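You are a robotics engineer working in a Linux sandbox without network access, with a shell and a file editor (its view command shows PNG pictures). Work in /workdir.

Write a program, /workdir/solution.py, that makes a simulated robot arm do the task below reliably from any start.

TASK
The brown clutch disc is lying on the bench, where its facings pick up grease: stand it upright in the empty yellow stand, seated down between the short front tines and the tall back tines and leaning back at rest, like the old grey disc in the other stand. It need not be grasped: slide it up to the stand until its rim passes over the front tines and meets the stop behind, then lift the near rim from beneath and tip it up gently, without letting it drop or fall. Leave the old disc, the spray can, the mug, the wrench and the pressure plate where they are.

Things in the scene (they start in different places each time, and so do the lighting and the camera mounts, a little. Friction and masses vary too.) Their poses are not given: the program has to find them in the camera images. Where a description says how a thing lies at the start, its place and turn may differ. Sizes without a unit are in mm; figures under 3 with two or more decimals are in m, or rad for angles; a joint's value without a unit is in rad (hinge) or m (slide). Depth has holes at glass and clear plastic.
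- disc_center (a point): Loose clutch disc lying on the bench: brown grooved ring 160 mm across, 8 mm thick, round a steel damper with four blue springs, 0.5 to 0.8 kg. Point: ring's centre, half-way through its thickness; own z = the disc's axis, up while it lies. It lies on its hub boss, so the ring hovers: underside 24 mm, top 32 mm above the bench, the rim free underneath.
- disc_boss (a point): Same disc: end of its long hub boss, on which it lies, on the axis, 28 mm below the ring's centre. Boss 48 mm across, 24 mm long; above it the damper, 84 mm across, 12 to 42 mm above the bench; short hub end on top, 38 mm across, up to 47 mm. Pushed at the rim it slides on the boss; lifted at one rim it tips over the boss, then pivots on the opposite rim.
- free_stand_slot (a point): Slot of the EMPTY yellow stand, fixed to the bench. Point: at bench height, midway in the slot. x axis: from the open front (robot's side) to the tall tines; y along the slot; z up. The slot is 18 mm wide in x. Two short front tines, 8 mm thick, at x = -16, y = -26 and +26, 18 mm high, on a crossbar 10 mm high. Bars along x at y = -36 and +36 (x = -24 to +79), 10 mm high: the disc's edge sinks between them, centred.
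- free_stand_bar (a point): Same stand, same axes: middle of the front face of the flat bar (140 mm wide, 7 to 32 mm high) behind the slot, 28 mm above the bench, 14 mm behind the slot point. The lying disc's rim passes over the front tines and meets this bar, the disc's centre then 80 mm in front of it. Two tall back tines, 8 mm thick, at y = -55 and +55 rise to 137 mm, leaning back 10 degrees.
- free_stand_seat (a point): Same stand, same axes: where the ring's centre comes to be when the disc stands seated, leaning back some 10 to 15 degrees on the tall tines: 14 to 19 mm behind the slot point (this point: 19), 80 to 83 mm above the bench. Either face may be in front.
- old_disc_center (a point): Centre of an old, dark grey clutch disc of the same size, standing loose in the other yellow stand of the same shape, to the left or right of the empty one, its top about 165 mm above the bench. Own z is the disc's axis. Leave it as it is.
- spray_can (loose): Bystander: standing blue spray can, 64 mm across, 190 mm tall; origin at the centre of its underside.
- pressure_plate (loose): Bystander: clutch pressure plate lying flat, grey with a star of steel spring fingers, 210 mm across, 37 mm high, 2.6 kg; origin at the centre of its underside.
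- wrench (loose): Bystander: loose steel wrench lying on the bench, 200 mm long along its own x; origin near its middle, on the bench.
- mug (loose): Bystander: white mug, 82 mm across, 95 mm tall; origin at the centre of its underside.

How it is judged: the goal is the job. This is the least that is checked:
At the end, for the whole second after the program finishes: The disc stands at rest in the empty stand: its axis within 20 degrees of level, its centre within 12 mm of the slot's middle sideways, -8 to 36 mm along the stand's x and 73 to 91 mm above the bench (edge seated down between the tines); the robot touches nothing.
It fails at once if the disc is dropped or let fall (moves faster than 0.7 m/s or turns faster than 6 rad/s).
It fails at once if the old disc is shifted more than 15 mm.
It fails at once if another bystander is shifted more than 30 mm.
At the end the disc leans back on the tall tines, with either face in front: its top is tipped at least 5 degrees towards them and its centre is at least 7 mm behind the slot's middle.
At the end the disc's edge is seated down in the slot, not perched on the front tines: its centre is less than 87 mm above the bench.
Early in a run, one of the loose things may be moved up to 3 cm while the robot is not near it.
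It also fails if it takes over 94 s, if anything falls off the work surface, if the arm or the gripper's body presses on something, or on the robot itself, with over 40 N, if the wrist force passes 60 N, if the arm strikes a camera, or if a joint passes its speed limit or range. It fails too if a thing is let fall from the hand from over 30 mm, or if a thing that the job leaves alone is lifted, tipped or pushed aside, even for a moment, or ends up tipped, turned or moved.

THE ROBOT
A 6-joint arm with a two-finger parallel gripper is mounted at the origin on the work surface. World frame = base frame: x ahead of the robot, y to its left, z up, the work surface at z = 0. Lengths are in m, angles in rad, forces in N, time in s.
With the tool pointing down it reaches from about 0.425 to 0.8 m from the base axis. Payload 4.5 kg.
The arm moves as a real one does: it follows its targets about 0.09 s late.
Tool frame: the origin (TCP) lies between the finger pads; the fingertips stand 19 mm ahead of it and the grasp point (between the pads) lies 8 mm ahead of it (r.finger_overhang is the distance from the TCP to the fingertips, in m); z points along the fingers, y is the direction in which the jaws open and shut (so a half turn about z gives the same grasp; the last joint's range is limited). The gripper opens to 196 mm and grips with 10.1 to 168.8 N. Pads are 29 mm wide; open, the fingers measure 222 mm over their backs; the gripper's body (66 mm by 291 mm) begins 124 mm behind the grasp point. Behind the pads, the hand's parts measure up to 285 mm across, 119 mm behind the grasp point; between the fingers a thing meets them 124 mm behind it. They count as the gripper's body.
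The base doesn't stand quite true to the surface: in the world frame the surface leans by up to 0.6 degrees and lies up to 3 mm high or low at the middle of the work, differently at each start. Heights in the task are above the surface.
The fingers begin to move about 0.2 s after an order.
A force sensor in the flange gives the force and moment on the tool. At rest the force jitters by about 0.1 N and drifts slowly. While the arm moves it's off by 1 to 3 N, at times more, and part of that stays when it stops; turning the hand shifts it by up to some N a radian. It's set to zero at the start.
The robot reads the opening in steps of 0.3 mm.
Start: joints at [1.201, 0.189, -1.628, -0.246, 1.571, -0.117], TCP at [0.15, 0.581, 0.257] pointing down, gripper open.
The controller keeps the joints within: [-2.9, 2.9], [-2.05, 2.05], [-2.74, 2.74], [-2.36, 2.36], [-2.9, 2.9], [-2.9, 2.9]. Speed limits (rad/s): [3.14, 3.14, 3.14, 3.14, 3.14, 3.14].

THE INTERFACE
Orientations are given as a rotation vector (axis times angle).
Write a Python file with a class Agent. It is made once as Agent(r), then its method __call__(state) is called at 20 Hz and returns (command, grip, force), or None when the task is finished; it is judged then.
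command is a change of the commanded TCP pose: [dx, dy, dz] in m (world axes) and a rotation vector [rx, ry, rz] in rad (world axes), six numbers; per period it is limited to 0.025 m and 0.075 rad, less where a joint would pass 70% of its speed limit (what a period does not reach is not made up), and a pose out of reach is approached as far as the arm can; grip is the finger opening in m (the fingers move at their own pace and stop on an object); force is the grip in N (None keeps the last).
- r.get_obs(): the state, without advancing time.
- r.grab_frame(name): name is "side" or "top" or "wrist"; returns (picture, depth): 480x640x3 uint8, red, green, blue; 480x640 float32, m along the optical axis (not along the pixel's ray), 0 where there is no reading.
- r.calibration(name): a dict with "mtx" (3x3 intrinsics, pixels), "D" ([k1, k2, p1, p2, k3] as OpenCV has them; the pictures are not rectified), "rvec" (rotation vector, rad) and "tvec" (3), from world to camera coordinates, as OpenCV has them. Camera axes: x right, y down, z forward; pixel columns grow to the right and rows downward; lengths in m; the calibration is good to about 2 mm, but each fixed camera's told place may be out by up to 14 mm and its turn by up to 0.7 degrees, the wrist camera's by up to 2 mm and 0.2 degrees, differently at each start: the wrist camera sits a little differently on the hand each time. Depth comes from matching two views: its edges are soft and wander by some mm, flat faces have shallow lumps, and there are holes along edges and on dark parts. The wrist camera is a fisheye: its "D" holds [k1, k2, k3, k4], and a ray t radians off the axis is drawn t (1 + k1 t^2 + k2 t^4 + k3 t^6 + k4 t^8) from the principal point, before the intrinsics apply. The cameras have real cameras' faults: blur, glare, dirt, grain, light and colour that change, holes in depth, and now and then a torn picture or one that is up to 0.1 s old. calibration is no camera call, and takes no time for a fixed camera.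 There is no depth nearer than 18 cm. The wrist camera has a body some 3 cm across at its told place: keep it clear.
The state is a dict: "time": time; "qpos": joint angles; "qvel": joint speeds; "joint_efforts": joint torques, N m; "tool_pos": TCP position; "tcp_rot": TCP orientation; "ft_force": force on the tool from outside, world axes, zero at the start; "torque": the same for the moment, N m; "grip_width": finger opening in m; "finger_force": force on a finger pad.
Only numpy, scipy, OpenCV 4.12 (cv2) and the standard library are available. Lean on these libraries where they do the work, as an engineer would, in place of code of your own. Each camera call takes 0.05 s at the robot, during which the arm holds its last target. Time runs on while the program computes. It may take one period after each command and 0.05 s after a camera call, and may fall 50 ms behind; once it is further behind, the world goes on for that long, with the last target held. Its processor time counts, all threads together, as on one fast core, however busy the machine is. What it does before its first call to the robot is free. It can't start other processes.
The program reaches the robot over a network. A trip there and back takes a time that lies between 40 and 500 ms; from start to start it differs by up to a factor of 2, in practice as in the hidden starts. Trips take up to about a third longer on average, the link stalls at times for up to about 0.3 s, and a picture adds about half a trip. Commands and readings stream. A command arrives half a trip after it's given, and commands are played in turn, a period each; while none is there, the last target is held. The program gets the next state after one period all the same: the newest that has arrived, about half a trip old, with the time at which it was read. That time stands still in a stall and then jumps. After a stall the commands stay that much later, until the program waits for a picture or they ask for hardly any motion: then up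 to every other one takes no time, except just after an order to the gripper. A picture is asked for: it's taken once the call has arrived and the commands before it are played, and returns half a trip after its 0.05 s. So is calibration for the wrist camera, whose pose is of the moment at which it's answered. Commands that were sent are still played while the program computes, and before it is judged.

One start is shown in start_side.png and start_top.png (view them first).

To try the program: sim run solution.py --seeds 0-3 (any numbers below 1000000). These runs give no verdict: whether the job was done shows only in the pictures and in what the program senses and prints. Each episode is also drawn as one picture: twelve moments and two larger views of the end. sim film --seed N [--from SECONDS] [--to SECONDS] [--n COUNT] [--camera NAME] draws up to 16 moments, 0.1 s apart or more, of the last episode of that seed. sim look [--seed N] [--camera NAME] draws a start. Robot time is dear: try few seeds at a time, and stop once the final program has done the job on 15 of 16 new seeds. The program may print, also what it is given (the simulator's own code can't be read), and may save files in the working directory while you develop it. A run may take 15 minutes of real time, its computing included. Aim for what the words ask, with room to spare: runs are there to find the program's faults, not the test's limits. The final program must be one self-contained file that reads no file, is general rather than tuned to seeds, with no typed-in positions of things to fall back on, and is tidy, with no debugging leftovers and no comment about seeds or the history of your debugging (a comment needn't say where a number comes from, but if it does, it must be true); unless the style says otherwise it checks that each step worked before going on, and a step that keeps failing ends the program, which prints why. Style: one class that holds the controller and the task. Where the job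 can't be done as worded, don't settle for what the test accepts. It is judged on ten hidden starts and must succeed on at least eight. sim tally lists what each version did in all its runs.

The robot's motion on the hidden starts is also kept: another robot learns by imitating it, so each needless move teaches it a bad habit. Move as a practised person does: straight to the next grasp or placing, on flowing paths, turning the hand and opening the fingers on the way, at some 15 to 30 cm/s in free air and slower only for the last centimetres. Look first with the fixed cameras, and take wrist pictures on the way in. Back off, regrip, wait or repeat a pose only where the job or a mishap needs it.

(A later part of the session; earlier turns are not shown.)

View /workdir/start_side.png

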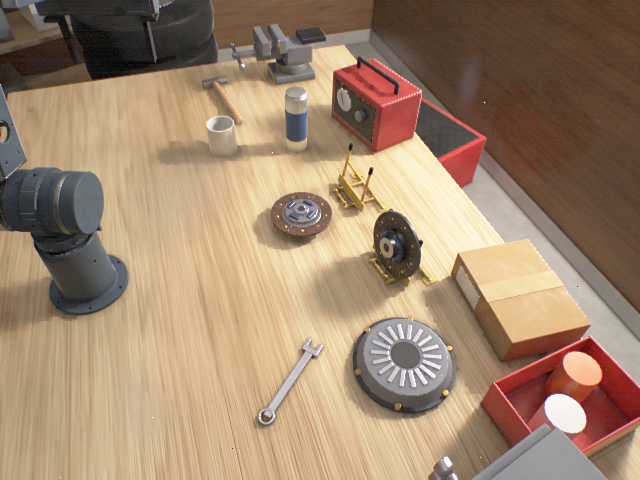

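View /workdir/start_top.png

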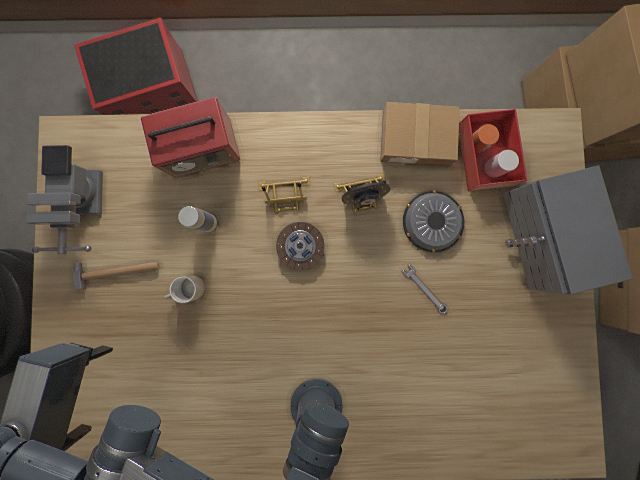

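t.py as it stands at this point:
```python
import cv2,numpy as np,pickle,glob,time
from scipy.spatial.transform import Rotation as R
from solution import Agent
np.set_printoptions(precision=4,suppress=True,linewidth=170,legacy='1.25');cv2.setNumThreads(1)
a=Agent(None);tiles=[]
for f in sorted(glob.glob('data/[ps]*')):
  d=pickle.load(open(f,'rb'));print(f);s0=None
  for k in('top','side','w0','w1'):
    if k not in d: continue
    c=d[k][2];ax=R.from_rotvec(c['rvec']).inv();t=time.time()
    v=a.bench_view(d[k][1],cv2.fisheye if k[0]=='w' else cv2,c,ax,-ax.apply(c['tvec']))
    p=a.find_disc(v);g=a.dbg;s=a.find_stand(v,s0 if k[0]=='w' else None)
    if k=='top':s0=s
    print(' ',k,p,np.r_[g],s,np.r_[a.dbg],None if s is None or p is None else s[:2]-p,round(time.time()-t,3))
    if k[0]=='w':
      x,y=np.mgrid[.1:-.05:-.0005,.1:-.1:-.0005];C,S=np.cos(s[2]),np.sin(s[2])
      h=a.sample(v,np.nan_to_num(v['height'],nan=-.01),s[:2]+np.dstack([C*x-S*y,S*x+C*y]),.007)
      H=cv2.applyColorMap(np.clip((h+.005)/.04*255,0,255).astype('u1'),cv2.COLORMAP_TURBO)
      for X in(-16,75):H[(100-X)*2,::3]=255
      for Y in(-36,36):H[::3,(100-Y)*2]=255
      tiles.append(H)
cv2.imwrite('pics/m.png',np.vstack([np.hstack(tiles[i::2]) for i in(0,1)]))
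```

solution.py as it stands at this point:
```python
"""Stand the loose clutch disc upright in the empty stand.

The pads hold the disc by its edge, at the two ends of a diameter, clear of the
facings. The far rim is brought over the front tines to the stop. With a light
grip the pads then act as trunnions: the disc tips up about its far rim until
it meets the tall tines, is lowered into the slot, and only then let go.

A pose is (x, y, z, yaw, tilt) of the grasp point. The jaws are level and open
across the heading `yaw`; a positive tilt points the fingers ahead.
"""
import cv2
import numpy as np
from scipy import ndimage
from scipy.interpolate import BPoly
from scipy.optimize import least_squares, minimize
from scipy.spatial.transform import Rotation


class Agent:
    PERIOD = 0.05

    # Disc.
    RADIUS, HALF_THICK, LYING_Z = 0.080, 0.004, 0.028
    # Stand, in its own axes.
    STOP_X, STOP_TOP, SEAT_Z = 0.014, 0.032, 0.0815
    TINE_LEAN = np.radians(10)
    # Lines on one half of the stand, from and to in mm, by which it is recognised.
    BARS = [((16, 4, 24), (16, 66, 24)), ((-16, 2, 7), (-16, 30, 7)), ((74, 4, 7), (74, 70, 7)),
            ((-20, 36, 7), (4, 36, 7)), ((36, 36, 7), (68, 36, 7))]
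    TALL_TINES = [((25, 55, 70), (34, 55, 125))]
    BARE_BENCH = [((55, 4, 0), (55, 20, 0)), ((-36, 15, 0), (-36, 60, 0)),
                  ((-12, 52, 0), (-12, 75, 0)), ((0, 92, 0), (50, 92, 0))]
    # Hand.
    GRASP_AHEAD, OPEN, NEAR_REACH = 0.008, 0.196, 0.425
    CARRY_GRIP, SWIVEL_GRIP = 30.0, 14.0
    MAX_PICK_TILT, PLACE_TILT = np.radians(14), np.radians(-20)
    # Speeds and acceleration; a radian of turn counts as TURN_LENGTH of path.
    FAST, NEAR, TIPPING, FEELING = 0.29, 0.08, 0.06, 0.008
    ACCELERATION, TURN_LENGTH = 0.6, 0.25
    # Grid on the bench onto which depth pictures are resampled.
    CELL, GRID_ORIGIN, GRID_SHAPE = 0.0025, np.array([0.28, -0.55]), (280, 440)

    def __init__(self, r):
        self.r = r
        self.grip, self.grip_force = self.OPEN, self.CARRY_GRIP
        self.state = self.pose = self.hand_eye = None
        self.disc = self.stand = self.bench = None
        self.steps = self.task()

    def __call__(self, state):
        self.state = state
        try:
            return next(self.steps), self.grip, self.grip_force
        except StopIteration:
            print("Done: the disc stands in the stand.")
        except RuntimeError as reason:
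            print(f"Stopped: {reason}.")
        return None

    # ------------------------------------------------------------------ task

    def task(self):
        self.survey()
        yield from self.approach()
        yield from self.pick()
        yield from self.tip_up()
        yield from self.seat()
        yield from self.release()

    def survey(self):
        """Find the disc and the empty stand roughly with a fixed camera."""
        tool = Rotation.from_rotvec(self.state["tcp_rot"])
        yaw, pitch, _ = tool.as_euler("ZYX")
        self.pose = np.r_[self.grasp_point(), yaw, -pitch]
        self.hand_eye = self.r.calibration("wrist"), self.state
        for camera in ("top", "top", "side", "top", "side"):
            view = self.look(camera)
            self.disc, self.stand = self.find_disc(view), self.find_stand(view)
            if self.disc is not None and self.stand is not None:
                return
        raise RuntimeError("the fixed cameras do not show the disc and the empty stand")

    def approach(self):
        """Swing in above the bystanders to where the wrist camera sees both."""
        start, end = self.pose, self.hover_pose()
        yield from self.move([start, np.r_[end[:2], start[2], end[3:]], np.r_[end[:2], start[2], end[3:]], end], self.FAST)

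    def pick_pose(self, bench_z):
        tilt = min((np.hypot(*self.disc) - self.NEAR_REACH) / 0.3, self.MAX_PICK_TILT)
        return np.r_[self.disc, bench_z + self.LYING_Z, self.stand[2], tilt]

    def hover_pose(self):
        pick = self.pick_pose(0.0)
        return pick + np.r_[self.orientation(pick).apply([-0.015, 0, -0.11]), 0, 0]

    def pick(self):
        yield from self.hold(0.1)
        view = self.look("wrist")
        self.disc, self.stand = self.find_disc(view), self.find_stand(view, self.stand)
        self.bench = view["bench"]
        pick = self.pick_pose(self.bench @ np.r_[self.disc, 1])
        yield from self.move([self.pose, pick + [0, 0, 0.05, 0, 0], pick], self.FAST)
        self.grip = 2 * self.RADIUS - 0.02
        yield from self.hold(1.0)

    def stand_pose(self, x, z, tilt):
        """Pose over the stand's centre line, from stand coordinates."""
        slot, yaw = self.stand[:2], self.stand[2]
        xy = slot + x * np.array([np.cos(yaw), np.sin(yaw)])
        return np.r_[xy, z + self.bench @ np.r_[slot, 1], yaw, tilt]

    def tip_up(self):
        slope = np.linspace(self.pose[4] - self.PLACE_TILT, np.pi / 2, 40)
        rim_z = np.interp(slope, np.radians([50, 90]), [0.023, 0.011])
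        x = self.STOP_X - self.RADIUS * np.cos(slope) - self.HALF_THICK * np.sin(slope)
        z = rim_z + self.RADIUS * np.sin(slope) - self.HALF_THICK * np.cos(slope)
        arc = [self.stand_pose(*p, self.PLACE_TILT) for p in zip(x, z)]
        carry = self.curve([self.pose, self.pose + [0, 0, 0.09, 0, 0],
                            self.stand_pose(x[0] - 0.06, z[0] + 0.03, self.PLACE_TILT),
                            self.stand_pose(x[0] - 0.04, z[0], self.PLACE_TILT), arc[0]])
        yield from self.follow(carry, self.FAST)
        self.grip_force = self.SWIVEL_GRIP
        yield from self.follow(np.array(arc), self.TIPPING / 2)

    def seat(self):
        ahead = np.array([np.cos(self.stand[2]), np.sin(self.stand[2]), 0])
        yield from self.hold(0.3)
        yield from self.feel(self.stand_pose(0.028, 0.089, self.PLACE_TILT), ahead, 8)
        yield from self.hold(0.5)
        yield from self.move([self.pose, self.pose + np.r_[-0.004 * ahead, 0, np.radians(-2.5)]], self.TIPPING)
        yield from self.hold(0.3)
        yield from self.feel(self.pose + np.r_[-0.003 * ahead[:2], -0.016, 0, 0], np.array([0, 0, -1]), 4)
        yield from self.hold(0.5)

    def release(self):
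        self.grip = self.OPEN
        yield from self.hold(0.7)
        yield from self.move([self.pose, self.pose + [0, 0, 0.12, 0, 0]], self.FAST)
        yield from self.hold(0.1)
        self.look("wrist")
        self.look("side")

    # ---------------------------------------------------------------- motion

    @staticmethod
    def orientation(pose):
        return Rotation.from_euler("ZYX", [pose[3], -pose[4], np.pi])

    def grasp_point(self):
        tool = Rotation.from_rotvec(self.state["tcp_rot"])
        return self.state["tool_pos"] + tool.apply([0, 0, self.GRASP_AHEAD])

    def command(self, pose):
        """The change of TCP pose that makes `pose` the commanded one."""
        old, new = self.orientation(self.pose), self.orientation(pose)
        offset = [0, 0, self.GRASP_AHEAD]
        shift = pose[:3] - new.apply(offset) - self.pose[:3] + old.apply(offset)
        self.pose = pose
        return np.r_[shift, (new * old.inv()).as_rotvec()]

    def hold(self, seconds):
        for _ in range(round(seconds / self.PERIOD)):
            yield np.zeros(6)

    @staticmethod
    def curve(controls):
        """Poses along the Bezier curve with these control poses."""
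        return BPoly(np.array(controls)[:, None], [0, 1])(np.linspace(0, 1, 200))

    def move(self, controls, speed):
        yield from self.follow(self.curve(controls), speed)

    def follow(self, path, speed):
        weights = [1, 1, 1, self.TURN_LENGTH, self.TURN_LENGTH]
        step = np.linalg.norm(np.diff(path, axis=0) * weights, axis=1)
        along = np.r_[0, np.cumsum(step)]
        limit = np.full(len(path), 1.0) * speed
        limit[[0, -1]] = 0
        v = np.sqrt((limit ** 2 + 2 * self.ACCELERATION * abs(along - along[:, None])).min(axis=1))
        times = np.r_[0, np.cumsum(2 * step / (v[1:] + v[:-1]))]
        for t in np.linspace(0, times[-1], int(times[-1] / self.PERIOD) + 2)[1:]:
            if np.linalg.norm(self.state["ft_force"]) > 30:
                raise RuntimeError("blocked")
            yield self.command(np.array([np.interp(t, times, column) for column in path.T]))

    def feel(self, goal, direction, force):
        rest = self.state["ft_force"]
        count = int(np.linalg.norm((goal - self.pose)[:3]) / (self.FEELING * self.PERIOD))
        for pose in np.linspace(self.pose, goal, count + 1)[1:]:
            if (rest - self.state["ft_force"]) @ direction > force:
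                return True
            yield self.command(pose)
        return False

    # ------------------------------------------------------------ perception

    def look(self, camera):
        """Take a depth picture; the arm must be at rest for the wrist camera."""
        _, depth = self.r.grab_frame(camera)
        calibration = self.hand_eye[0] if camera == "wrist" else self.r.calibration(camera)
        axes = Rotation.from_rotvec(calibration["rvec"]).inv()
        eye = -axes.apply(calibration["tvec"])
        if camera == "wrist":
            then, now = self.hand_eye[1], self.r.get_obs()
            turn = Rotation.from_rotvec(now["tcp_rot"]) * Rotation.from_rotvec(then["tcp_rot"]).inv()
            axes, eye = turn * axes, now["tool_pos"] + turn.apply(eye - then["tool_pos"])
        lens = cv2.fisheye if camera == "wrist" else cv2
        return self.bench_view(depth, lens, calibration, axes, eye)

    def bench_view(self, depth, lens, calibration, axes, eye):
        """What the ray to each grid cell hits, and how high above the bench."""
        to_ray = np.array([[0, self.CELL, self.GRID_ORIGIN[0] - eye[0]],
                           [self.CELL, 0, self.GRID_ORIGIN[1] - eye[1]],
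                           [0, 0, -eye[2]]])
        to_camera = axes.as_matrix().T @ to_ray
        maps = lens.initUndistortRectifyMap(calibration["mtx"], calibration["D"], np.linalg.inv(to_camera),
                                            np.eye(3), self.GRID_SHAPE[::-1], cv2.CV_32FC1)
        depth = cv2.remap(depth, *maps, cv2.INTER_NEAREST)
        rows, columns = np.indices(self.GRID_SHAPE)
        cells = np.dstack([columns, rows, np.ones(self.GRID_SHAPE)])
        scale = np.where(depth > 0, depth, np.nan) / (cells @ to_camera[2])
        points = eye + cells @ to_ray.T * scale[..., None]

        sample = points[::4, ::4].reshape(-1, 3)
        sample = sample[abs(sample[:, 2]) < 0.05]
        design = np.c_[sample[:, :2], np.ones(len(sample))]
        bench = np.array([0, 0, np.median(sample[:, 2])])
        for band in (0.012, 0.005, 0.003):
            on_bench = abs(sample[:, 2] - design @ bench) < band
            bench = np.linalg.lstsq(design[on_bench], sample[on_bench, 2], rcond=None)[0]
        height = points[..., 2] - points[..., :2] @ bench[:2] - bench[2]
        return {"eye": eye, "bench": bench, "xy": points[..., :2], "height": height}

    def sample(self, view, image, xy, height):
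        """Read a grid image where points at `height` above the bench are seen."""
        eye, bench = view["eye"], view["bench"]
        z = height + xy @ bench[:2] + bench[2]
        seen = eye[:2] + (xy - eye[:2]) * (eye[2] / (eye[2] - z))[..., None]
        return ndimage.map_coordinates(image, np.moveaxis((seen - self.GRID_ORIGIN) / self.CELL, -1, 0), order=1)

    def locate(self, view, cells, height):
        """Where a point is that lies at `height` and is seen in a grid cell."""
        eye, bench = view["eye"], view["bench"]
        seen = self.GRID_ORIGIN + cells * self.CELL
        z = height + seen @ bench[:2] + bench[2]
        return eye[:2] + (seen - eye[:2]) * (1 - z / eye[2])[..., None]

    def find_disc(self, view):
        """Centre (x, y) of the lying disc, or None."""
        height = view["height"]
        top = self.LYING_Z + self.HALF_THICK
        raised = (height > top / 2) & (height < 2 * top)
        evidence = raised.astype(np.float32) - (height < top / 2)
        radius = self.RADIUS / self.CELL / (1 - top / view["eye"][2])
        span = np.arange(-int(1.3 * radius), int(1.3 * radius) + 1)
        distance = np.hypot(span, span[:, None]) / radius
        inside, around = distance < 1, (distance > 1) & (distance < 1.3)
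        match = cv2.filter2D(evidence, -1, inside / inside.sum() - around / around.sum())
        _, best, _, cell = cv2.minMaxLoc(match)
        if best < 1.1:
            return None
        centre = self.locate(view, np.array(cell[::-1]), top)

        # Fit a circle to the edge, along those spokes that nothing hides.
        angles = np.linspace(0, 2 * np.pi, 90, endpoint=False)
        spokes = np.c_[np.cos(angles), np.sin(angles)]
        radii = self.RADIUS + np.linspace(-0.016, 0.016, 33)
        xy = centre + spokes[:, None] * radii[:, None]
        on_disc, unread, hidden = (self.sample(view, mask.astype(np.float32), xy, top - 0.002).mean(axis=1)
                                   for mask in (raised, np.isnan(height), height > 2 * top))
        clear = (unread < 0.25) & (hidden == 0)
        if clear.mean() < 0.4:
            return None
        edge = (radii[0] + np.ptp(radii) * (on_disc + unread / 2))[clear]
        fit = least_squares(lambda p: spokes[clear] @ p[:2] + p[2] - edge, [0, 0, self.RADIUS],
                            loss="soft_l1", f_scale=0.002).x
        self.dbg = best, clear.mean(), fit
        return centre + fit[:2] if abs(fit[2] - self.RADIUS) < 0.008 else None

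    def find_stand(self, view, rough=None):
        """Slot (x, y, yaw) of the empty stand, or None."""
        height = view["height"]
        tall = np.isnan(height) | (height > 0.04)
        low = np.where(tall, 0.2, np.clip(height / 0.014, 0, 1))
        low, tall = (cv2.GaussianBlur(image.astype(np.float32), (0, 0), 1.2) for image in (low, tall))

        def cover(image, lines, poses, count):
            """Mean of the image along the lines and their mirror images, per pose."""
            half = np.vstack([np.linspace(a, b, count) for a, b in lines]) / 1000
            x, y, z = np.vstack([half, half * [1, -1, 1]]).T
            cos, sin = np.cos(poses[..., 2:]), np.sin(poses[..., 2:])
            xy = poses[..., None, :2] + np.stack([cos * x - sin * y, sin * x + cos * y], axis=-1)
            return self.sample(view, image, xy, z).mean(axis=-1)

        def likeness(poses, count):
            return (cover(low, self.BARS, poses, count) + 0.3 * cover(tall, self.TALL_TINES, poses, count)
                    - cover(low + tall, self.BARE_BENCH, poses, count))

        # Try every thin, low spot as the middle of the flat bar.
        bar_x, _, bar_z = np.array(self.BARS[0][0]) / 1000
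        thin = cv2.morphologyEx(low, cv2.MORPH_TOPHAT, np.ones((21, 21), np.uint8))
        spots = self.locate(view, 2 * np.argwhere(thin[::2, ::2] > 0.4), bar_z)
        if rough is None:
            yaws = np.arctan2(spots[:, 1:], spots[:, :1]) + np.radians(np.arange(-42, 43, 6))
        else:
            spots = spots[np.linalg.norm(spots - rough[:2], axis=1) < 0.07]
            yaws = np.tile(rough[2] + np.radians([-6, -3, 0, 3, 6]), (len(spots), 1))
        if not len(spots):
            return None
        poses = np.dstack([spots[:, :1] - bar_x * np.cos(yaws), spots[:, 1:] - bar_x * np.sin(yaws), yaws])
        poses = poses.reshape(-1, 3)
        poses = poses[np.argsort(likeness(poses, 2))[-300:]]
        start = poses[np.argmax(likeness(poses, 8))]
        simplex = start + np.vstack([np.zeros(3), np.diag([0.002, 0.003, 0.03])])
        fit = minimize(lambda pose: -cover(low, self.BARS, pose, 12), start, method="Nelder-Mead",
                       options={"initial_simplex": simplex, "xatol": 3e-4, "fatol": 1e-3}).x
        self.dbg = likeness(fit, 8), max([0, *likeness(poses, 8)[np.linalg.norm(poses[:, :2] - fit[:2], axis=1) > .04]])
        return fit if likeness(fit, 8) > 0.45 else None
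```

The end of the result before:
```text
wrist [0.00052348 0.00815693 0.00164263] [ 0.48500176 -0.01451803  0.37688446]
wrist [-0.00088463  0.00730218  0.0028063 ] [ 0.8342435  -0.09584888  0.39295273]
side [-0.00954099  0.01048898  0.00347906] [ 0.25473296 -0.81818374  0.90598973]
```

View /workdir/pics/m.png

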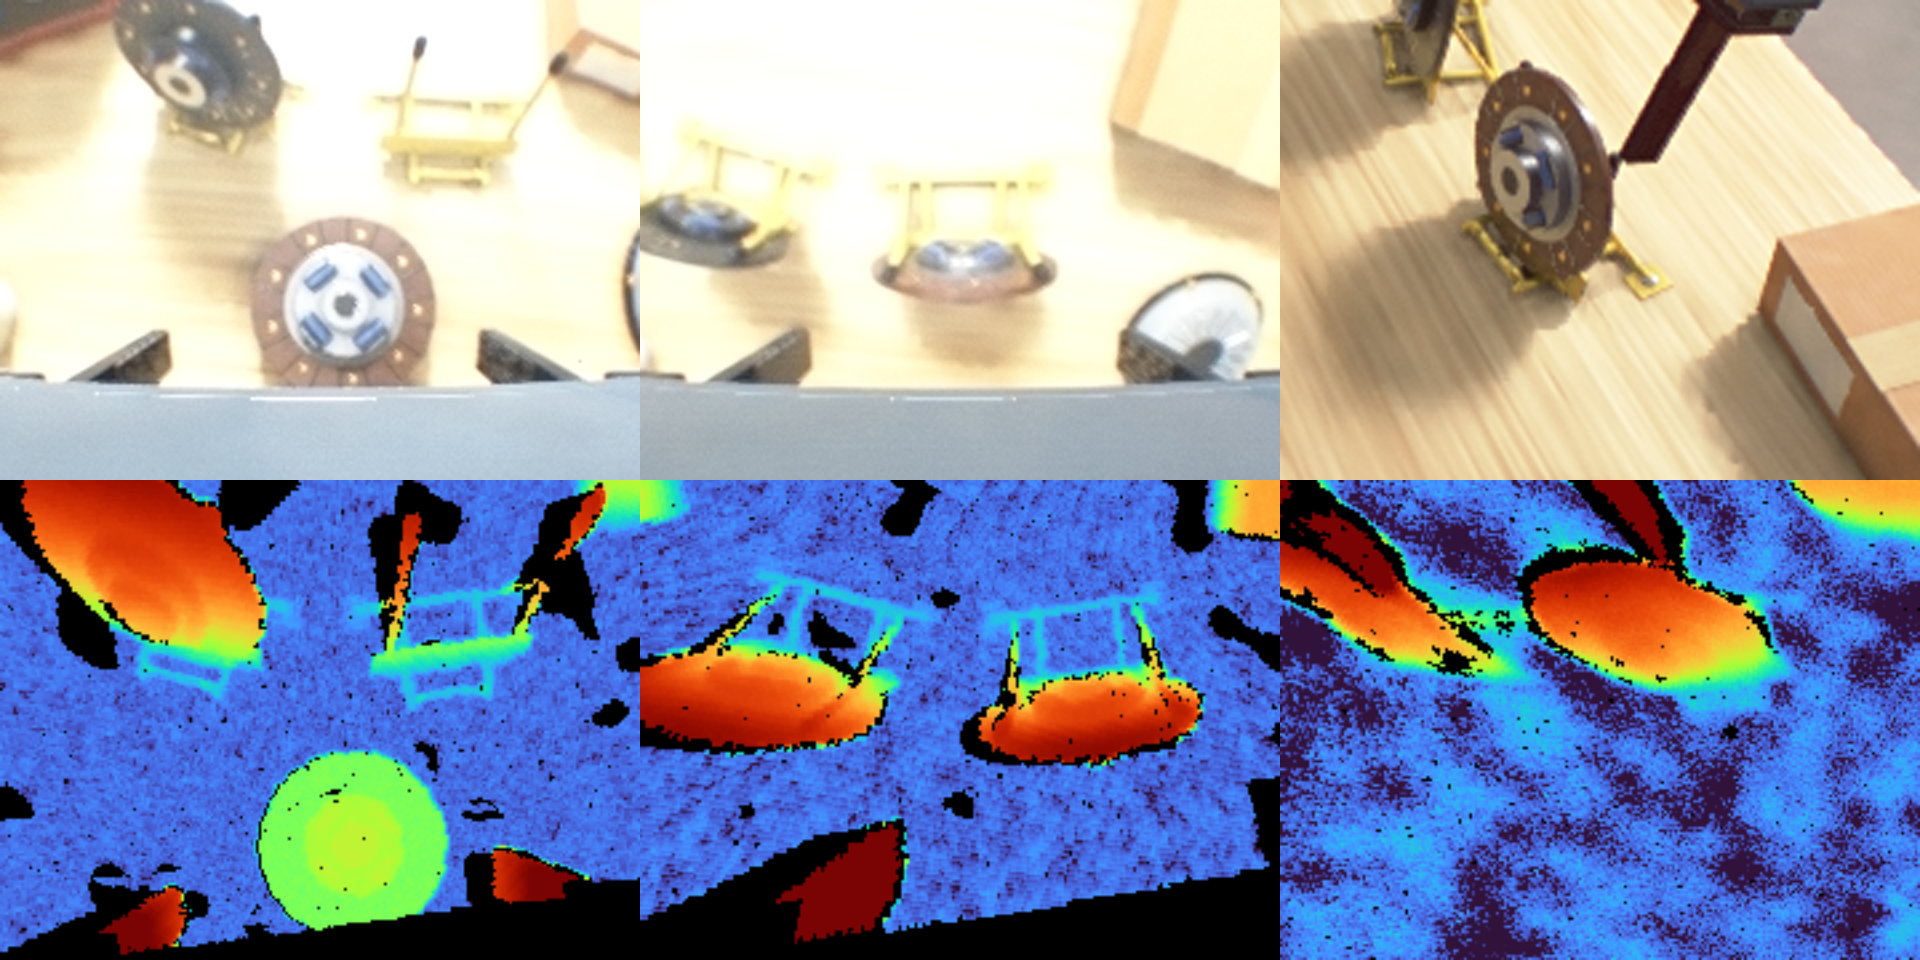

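```bash
cd /workdir; sim film --seed 6 --from 3.2 --to 4.8 --n 16 --camera side
```

```bash
cd /workdir; python3 - <<'E'
s=open('solution.py').read()
i=s.index('    # ------------------------------------------------------------------ task')
j=s.index('    # ------------------------------------------------------------ perception')
s=s[:i]+'''    # ------------------------------------------------------------------ task

    def task(self):
        self.survey()
        yield from self.approach()
        yield from self.pick()
        yield from self.tip_up()
        yield from self.seat()
        yield from self.release()
        self.inspect()

    def survey(self):
        """Find the disc, the stand and all that stands tall with a fixed camera."""
        yaw, pitch, _ = Rotation.from_rotvec(self.state["tcp_rot"]).as_euler("ZYX")
        self.pose = np.r_[self.grasp_point(), yaw, -pitch]
        self.hand_eye = self.r.calibration("wrist"), self.r.get_obs()
        for camera in ("top", "top", "side", "side"):
            view = self.look(camera)
            self.disc = self.find_disc(view)
            if self.disc is not None:
                break
        else:
            raise RuntimeError("the fixed cameras do not show the disc")
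        self.stand = self.find_stand(view)
        self.obstacles = view["points"][view["height"] > 0.06][::8]

    def approach(self):
        """Swing round to the disc, sinking as early as the bystanders allow."""
        start, end = self.pose, self.hover_pose()
        bow = (start + end) / 2 * [1.25, 1.25, 1, 1, 1]
        bow[2] = start[2]
        above = np.r_[end[:2], start[2], end[3:]]
        for lateness in range(4):
            path = self.curve([start, bow] + [above] * lateness + [end])
            if min(self.clearance(pose) for pose in path[::8]) > self.ROOM:
                break
        yield from self.follow(path, self.FAST)

    def pick(self):
        """Look closely, straddle the disc and take it by its edge."""
        for attempt in range(self.TRIES):
            if attempt:
                print(f"Trying again: {trouble}.")
                yield from self.open_hand()
                yield from self.move([self.hover_pose() + [0, 0, 0.04 * attempt, 0, 0]])
            yield from self.hold(0.1)
            if not (self.look_closely() or self.look_closely()):
                trouble = "the wrist camera does not show the disc and the empty stand"
                continue
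            pose = self.pick_pose()
            yield from self.move([pose + [0, 0, 0.07, 0, 0], pose + [0, 0, 0.04, 0, 0], pose])
            self.grip = 2 * self.RADIUS - 0.02
            if (yield from self.wait_for(self.holding, 1.5)):
                return
            trouble = "the fingers did not close on the disc's diameter"
        raise RuntimeError(trouble)

    def tip_up(self):
        """Bring the far rim over the front tines to the stop, and raise the disc about it."""
        slope = np.linspace(self.pose[4] - self.PLACE_TILT, np.pi / 2, 60)
        rim_z = np.interp(slope, np.radians([50, 90]), [0.023, 0.010])
        x = self.STOP_X - self.RADIUS * np.cos(slope) - self.HALF_THICK * np.sin(slope)
        z = rim_z + self.RADIUS * np.sin(slope) - self.HALF_THICK * np.cos(slope)
        arc = np.array([self.stand_pose(*centre) for centre in zip(x, z)])
        carry = self.curve([self.pose, self.pose + [0, 0, 0.09, 0, 0],
                            self.stand_pose(x[0] - 0.06, z[0] + 0.03),
                            self.stand_pose(x[0] - 0.04, z[0] + 0.004), arc[0]])
        to_go = np.linalg.norm(carry[:, :3] - arc[0, :3], axis=1)
        yield from self.follow(carry, np.where(to_go > 0.007, self.FAST, self.MEETING), self.MEETING)
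        self.check_hold("on the way to the stand")
        self.grip_force = self.SWIVEL_GRIP
        speed = np.interp(slope, np.radians([35, 50, 78, 90]),
                          [self.MEETING, self.TIPPING, self.TIPPING, 2 * self.FEELING])
        yield from self.follow(arc, speed, self.FEELING)
        self.check_hold("while it was tipped up")

    def seat(self):
        """Lean the disc on the tall tines, then lower it until the stand bears it."""
        back = np.array([np.cos(self.stand[2]), np.sin(self.stand[2]), 0])
        down = np.array([0, 0, -1])
        down_tines = np.cos(self.TINE_LEAN) * down - np.sin(self.TINE_LEAN) * back
        seat = self.stand_pose(self.SEAT_X, self.SEAT_Z)[:3]
        free = np.median(self.forces, axis=0)

        def resists(direction):
            return (free - self.state["ft_force"]) @ direction > self.TOUCH

        if not (yield from self.feel(back, 0.020, lambda: resists(back))):
            raise RuntimeError("the disc did not meet the tall tines")
        # Turn about the tines' tips: the lower edge leaves the stop for the slot's middle.
        ease = (self.grasp_point() - self.pose[:3]) @ back - self.TINE_TIP_LEVER * self.EXTRA_LEAN
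        leaning = self.pose + np.r_[ease * back + 0.002 * down_tines, 0, -self.EXTRA_LEAN]
        for attempt in range(self.TRIES):
            yield from self.move([leaning + [0, 0, 0.004 * attempt, 0, 0]], self.TIPPING)
            yield from self.wait_for(lambda: not (resists(back) or resists(down)), 1.0)
            borne = yield from self.feel(down_tines, 0.016 + 0.004 * attempt, lambda: resists(down))
            self.check_hold("while it was seated")
            excess = self.grasp_point()[2] - seat[2]
            if borne and excess < 0.007:
                return
            print(f"Not seated: {1000 * excess:.0f} mm above the seat.")
        raise RuntimeError("the disc does not go down into the slot")

    def release(self):
        yield from self.open_hand()
        yield from self.move([self.pose + [0, 0, 0.05, 0, 0], self.pose + [0, 0, 0.11, 0, np.radians(10)]])
        yield from self.hold(0.1)

    def inspect(self):
        """Check that the disc's top is where it is when seated and leaning back."""
        origin = np.r_[self.stand[:2], 0]
        for _ in range(self.TRIES):
            view = self.look("wrist")
            x, y, z = Rotation.from_euler("z", -self.stand[2]).apply(view["points"][view["height"] > 0.14] - origin).T
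            top = (abs(x) < 0.07) & (abs(y) < 0.025)
            if top.sum() > 20:
                behind, high = np.median(x[top]), np.percentile(z[top], 95)
                print(f"The disc's top is {1000 * high:.0f} mm high, {1000 * behind:.0f} mm behind the slot.")
                if 0.022 < behind < 0.046 and abs(high - self.SEAT_Z - self.RADIUS) < 0.007:
                    return
        raise RuntimeError("the disc is not seen leaning in the stand")

    # -------------------------------------------------------------- planning

    def pick_pose(self):
        """Grasp square to the stand, or turned as far as bystanders require.

        The fingers point as far ahead as the arm's inner reach allows, so
        that turning the hand back gives the disc its first slope.
        """
        z = self.bench @ np.r_[self.disc, 1] + self.LYING_Z
        tilt = min((np.hypot(*self.disc) - self.NEAR_REACH) / self.HAND_LENGTH, self.MAX_PICK_TILT)
        yaw = np.arctan2(self.disc[1], self.disc[0]) if self.stand is None else self.stand[2]
        poses = [np.r_[self.disc, z, yaw + turn, tilt] for turn in np.radians(np.arange(-40, 41, 10))]
        return max(poses, key=lambda pose: min(self.clearance(pose), self.ROOM) - 0.02 * abs(pose[3] - yaw))

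    def hover_pose(self):
        """Short of the grasp, where the wrist camera sees the disc and the stand."""
        pose = self.pick_pose()
        return pose + np.r_[self.orientation(pose).apply([-0.012, 0, -0.12]), 0, 0]

    def stand_pose(self, x, z):
        """Placing pose on the stand's middle plane, from stand coordinates."""
        slot, yaw = self.stand[:2], self.stand[2]
        xy = slot + x * np.array([np.cos(yaw), np.sin(yaw)])
        return np.r_[xy, z + self.bench @ np.r_[slot, 1], yaw, self.PLACE_TILT]

    def clearance(self, pose):
        """Distance from the open hand to the nearest obstacle."""
        points = (self.obstacles - pose[:3]) @ self.orientation(pose).as_matrix()
        return min(np.linalg.norm(points - np.clip(points, *box), axis=1).min(initial=1.0)
                   for box in self.HAND_BOXES)

    # ---------------------------------------------------------------- motion

    @staticmethod
    def orientation(pose):
        return Rotation.from_euler("ZYX", [pose[3], -pose[4], np.pi])

    @staticmethod
    def curve(controls):
        """Poses along the Bezier curve with these control poses."""
        return BPoly(np.array(controls)[:, None], [0, 1])(np.linspace(0, 1, 200))

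    def grasp_point(self):
        tool = Rotation.from_rotvec(self.state["tcp_rot"])
        return self.state["tool_pos"] + tool.apply([0, 0, self.GRASP_AHEAD])

    def command(self, pose):
        """The change of TCP pose that makes `pose` the commanded one."""
        old, new = self.orientation(self.pose), self.orientation(pose)
        offset = [0, 0, self.GRASP_AHEAD]
        shift = pose[:3] - new.apply(offset) - self.pose[:3] + old.apply(offset)
        self.pose = pose
        return np.r_[shift, (new * old.inv()).as_rotvec()]

    def move(self, controls, speed=FAST):
        yield from self.follow(self.curve([self.pose, *controls]), speed)

    def follow(self, path, speed, end_speed=0.0):
        """Run along the poses within `speed` (one value, or one for each pose)."""
        step = np.linalg.norm(np.diff(path, axis=0) * self.PATH_WEIGHTS, axis=1)
        along = np.r_[0, np.cumsum(step)]
        limit = np.ones(len(path)) * speed
        limit[[0, -1]] = self.speed, end_speed
        speeds = np.sqrt((limit ** 2 + 2 * self.ACCELERATION * abs(along - along[:, None])).min(axis=1))
        times = np.r_[0, np.cumsum(2 * step / (speeds[1:] + speeds[:-1]))]
        for t in np.linspace(0, times[-1], int(times[-1] / self.PERIOD) + 2)[1:]:
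            if np.linalg.norm(self.state["ft_force"]) > self.BLOCKED:
                raise RuntimeError("the hand is blocked")
            yield self.command(np.array([np.interp(t, times, column) for column in path.T]))
        self.speed = end_speed

    def feel(self, direction, distance, touched):
        """Creep until `touched()`, pausing while the link stalls; False if it never is."""
        step = self.FEELING * self.PERIOD
        self.speed, last_time = 0.0, None
        while distance > 0 and not touched():
            advance = step if self.state["time"] != last_time else 0.0
            last_time = self.state["time"]
            distance -= advance
            yield self.command(self.pose + np.r_[advance * direction, 0, 0])
        return (yield from self.wait_for(touched, 0.5))

    def hold(self, seconds):
        yield from self.wait_for(lambda: False, seconds)

    def wait_for(self, condition, seconds):
        for _ in range(round(seconds / self.PERIOD)):
            if condition():
                break
            yield np.zeros(6)
        return condition()

    def open_hand(self):
        self.grip = self.OPEN
        if not (yield from self.wait_for(lambda: self.state["grip_width"] > 2 * self.RADIUS + 0.003, 2.0)):
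            raise RuntimeError("the fingers do not open")

    def holding(self):
        return abs(self.state["grip_width"] - 2 * self.RADIUS) < 0.003 and self.state["finger_force"] > 5

    def check_hold(self, when):
        if not self.holding():
            raise RuntimeError(f"the disc slipped {when}")

'''+s[j:]
s=s.replace('''    def bench_view(''','''    def look_closely(self):
        """Update the disc, the stand and the bench from the wrist camera; False if unseen."""
        view = self.look("wrist")
        disc, stand = self.find_disc(view), self.find_stand(view, self.stand)
        if stand is None and self.stand is not None:
            stand = self.find_stand(view)
        if disc is None or stand is None:
            return False
        self.disc, self.stand, self.bench = disc, stand, view["bench"]
        return True

    def bench_view(''')
s=s.replace('''        height = points[..., 2] - points[..., :2] @ bench[:2] - bench[2]
        return {"eye": eye, "bench": bench, "xy": points[..., :2], "height": height}''','''        points[..., 2] -= points[..., :2] @ bench[:2] + bench[2]
        return {"eye": eye, "bench": bench, "points": points, "height": points[..., 2]}''')
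s=s.replace('''    STOP_X, STOP_TOP, SEAT_Z = 0.014, 0.032, 0.0815
    TINE_LEAN = np.radians(10)
''','''    STOP_X, SEAT_X, SEAT_Z = 0.014, 0.019, 0.0815
    TINE_LEAN, EXTRA_LEAN = np.radians(10), np.radians(2.5)
    TINE_TIP_LEVER = 0.05  # from the disc's centre up to the tall tines' tips
''')
i=s.index('    # Hand.');j=s.index('    # Grid on')
s=s[:i]+'''    # Hand; the boxes hold the open fingers and the body, in tool axes from the grasp point.
    GRASP_AHEAD, OPEN, HAND_LENGTH, NEAR_REACH = 0.008, 0.196, 0.3, 0.42
    HAND_BOXES = [((-0.015, -0.111, -0.119), (0.015, 0.111, 0.011)),
                  ((-0.033, -0.146, -0.250), (0.033, 0.146, -0.119))]
    MAX_PICK_TILT, PLACE_TILT = np.radians(14), np.radians(-20)
    ROOM = 0.05  # wanted between the hand and a bystander
    # Forces.
    CARRY_GRIP, SWIVEL_GRIP, TOUCH, BLOCKED = 25.0, 14.0, 3.5, 40.0
    # Speeds and acceleration, along a path in which yaw and tilt count as lengths.
    FAST, TIPPING, MEETING, FEELING = 0.29, 0.07, 0.03, 0.007
    ACCELERATION, PATH_WEIGHTS = 0.6, np.array([1, 1, 1, 0.2, 0.45])
'''+s[j:]
s=s.replace('''    PERIOD = 0.05
''','''    PERIOD, TRIES = 0.05, 3
''').replace('''        self.disc = self.stand = self.bench = None
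''','''        self.disc = self.stand = self.obstacles = None
        self.bench = np.zeros(3)  # z = bench . (x, y, 1)
        self.speed = 0.0
        self.forces = deque(maxlen=7)
''').replace('''        self.state = state
''','''        self.state = state
        self.forces.append(state["ft_force"])
''').replace('import cv2\n','from collections import deque\n\nimport cv2\n',1)
# stand features
i=s.index('        tall = np.isnan(height) |');j=s.index('        def cover')
s=s[:i]+'''        unread, tall = np.isnan(height), height > 0.04
        low = np.where(unread | tall, 0.2, np.clip(height / 0.014, 0, 1))
        low, tall, unread = (cv2.GaussianBlur(image.astype(np.float32), (0, 0), 1.2)
                             for image in (low, tall, unread))
        thin = cv2.morphologyEx(low, cv2.MORPH_TOPHAT, cv2.getStructuringElement(cv2.MORPH_ELLIPSE, (17, 17)))
        upright, taken = tall + unread, tall + low

'''+s[j:]
s=s.replace('''(cover(low, self.BARS, poses, count) + 0.3 * cover(tall, self.TALL_TINES, poses, count)
                    - cover(low + tall,''','''(cover(thin, self.BARS, poses, count) + 0.3 * cover(upright, self.TALL_TINES, poses, count)
                    - cover(taken,''').replace('''        thin = cv2.morphologyEx(low, cv2.MORPH_TOPHAT, np.ones((21, 21), np.uint8))
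''','')
open('solution.py','w').write(s)
E
cat > t2.py <<'E'
import cv2,numpy as np,pickle,glob,time,os
from scipy.spatial.transform import Rotation as R
from solution import Agent
np.set_printoptions(precision=3,suppress=True,linewidth=170,legacy='1.25');cv2.setNumThreads(1)
a=Agent(None);a.dbg=0,
for f in sorted(glob.glob('data/run*'),key=os.path.getmtime):
  d=pickle.load(open(f,'rb'));print(f)
  for (n,im,z,o),(c,ax,eye) in list(zip(d['frames'],d['views']))[:-1]:
    v=a.bench_view(z,cv2.fisheye if n=='wrist' else cv2,c,R.from_rotvec(ax),eye)
    p=a.find_disc(v);g=a.dbg;s=a.find_stand(v)
    print('  %5s'%n,p,np.r_[g],s,np.r_[a.dbg])
E
python3 t.py | cut -c1-170; python3 t2.py; ls pics
```

```text
picture: /workdir/pics/part_1_6.png
```

```text
data/p1_25786.pkl
  top [0.4888 0.0085] [ 1.863   1.      0.0013 -0.0006  0.0806] [0.6659 0.1429 0.1627] [0.5296 0.1454] [0.1771 0.1344] 0.172
  side [0.4637 0.011 ] [ 1.8089  1.     -0.0003  0.0011  0.0822] None [0.2493 0.2565] None 0.183
  w0 [0.4971 0.0066] [ 1.9309  1.     -0.0011 -0.0005  0.0806] [0.6556 0.1304 0.1793] [0.6315 0.1162] [0.1585 0.1238] 0.08
  w1 [0.498  0.0074] [ 1.6632  0.7667 -0.0019  0.0006  0.0809] [0.6556 0.1313 0.1723] [0.705  0.1703] [0.1575 0.1239] 0.057
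data/p1_49619.pkl
  top [0.4842 0.1447] [ 1.8623  1.     -0.0002 -0.0005  0.0807] [0.6338 0.1779 0.0524] [0.4611 0.1021] [0.1495 0.0332] 0.14
  side [0.4815 0.1338] [1.7915 0.9333 0.001  0.0016 0.0816] None [0.3576 0.2501] None 0.134
  w0 [0.5027 0.1542] [ 1.9108  1.     -0.0008  0.0012  0.0804] [0.6387 0.1861 0.0363] [0.6913 0.2439] [0.1359 0.0319] 0.045
  w1 [0.5027 0.1559] [ 1.424   0.7333 -0.0024  0.0016  0.0809] [0.6384 0.1887 0.0323] [0.7296 0.2202] [0.1357 0.0328] 0.074
data/p1_61064.pkl
  top [0.473  0.0024] [1.8415 1.     0.0009 0.001  0.0785] [0.669  0.1837 0.0784] [0.5557 0.1355] [0.1959 0.1812] 0.156
  side [0.4821 0.0207] [1.791  0.9667 0.0011 0.0031 0.0817] None [0.3375 0.2711] None 0.181
  w0 [0.4773 0.0057] [ 1.8794  1.     -0.0009  0.001   0.08  ] [0.6732 0.1845 0.0239] [0.5931 0.1374] [0.1959 0.1788] 0.072
  w1 [0.5013 0.0034] [ 1.629   0.7667 -0.0025  0.0011  0.0805] [0.6739 0.1838 0.0156] [0.676  0.1837] [0.1726 0.1804] 0.07
data/start_38512.pkl
  top [ 0.5121 -0.0133] [1.8382 1.     0.0011 0.0003 0.0799] [ 0.6674 -0.1153  0.1181] [0.6223 0.1449] [ 0.1553 -0.102 ] 0.136
  side [ 0.4998 -0.0152] [1.8069 1.     0.0009 0.0006 0.0809] None [0.4096 0.2339] None 0.169
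data/start_44859.pkl
  top [0.4968 0.1297] [ 1.884   1.     -0.0001  0.0001  0.0798] [ 0.6462 -0.0907  0.0343] [0.5454 0.2783] [ 0.1495 -0.2204] 0.109
  side [0.5043 0.1057] [1.7257 0.9667 0.0001 0.0043 0.0829] [ 0.6515 -0.1092  0.0944] [0.4662 0.2591] [ 0.1473 -0.2149] 0.117
data/start_55736.pkl
  top [ 0.4507 -0.0479] [ 1.84    1.     -0.     -0.0002  0.078 ] [ 0.6528 -0.1152  0.0371] [0.4627 0.2129] [ 0.2021 -0.0674] 0.097
  side [ 0.4589 -0.0358] [1.862  1.     0.0003 0.0018 0.0801] None [0.4206 0.2721] None 0.18
data/start_7197.pkl
  top [ 0.4954 -0.0391] [ 1.8025  1.      0.0017 -0.001   0.0809] [ 0.675  -0.0855 -0.0397] [0.5134 0.1407] [ 0.1796 -0.0463] 0.133
  side [ 0.5022 -0.0336] [1.769  0.9778 0.0017 0.0015 0.0809] None [0.3963 0.29  ] None 0.11
data/run_38512.pkl
    top [ 0.513 -0.012] [ 1.82   1.     0.002 -0.001  0.08 ] [ 0.667 -0.115  0.113] [0.616 0.147]
  wrist [ 0.509 -0.031] [ 1.62   0.778 -0.001  0.     0.081] [ 0.665 -0.119  0.125] [0.799 0.31 ]
  wrist None [0.799 0.31 ] None [0.179 0.196]
film_6_8.png
film_6_9.png
film_7_6.png
film_8_0.png
look_1.png
look_2.png
look_3.png
look_4.png
look_5.png
look_6.png
m.png
m2.png
part_0_9.png
part_1_6.png
```

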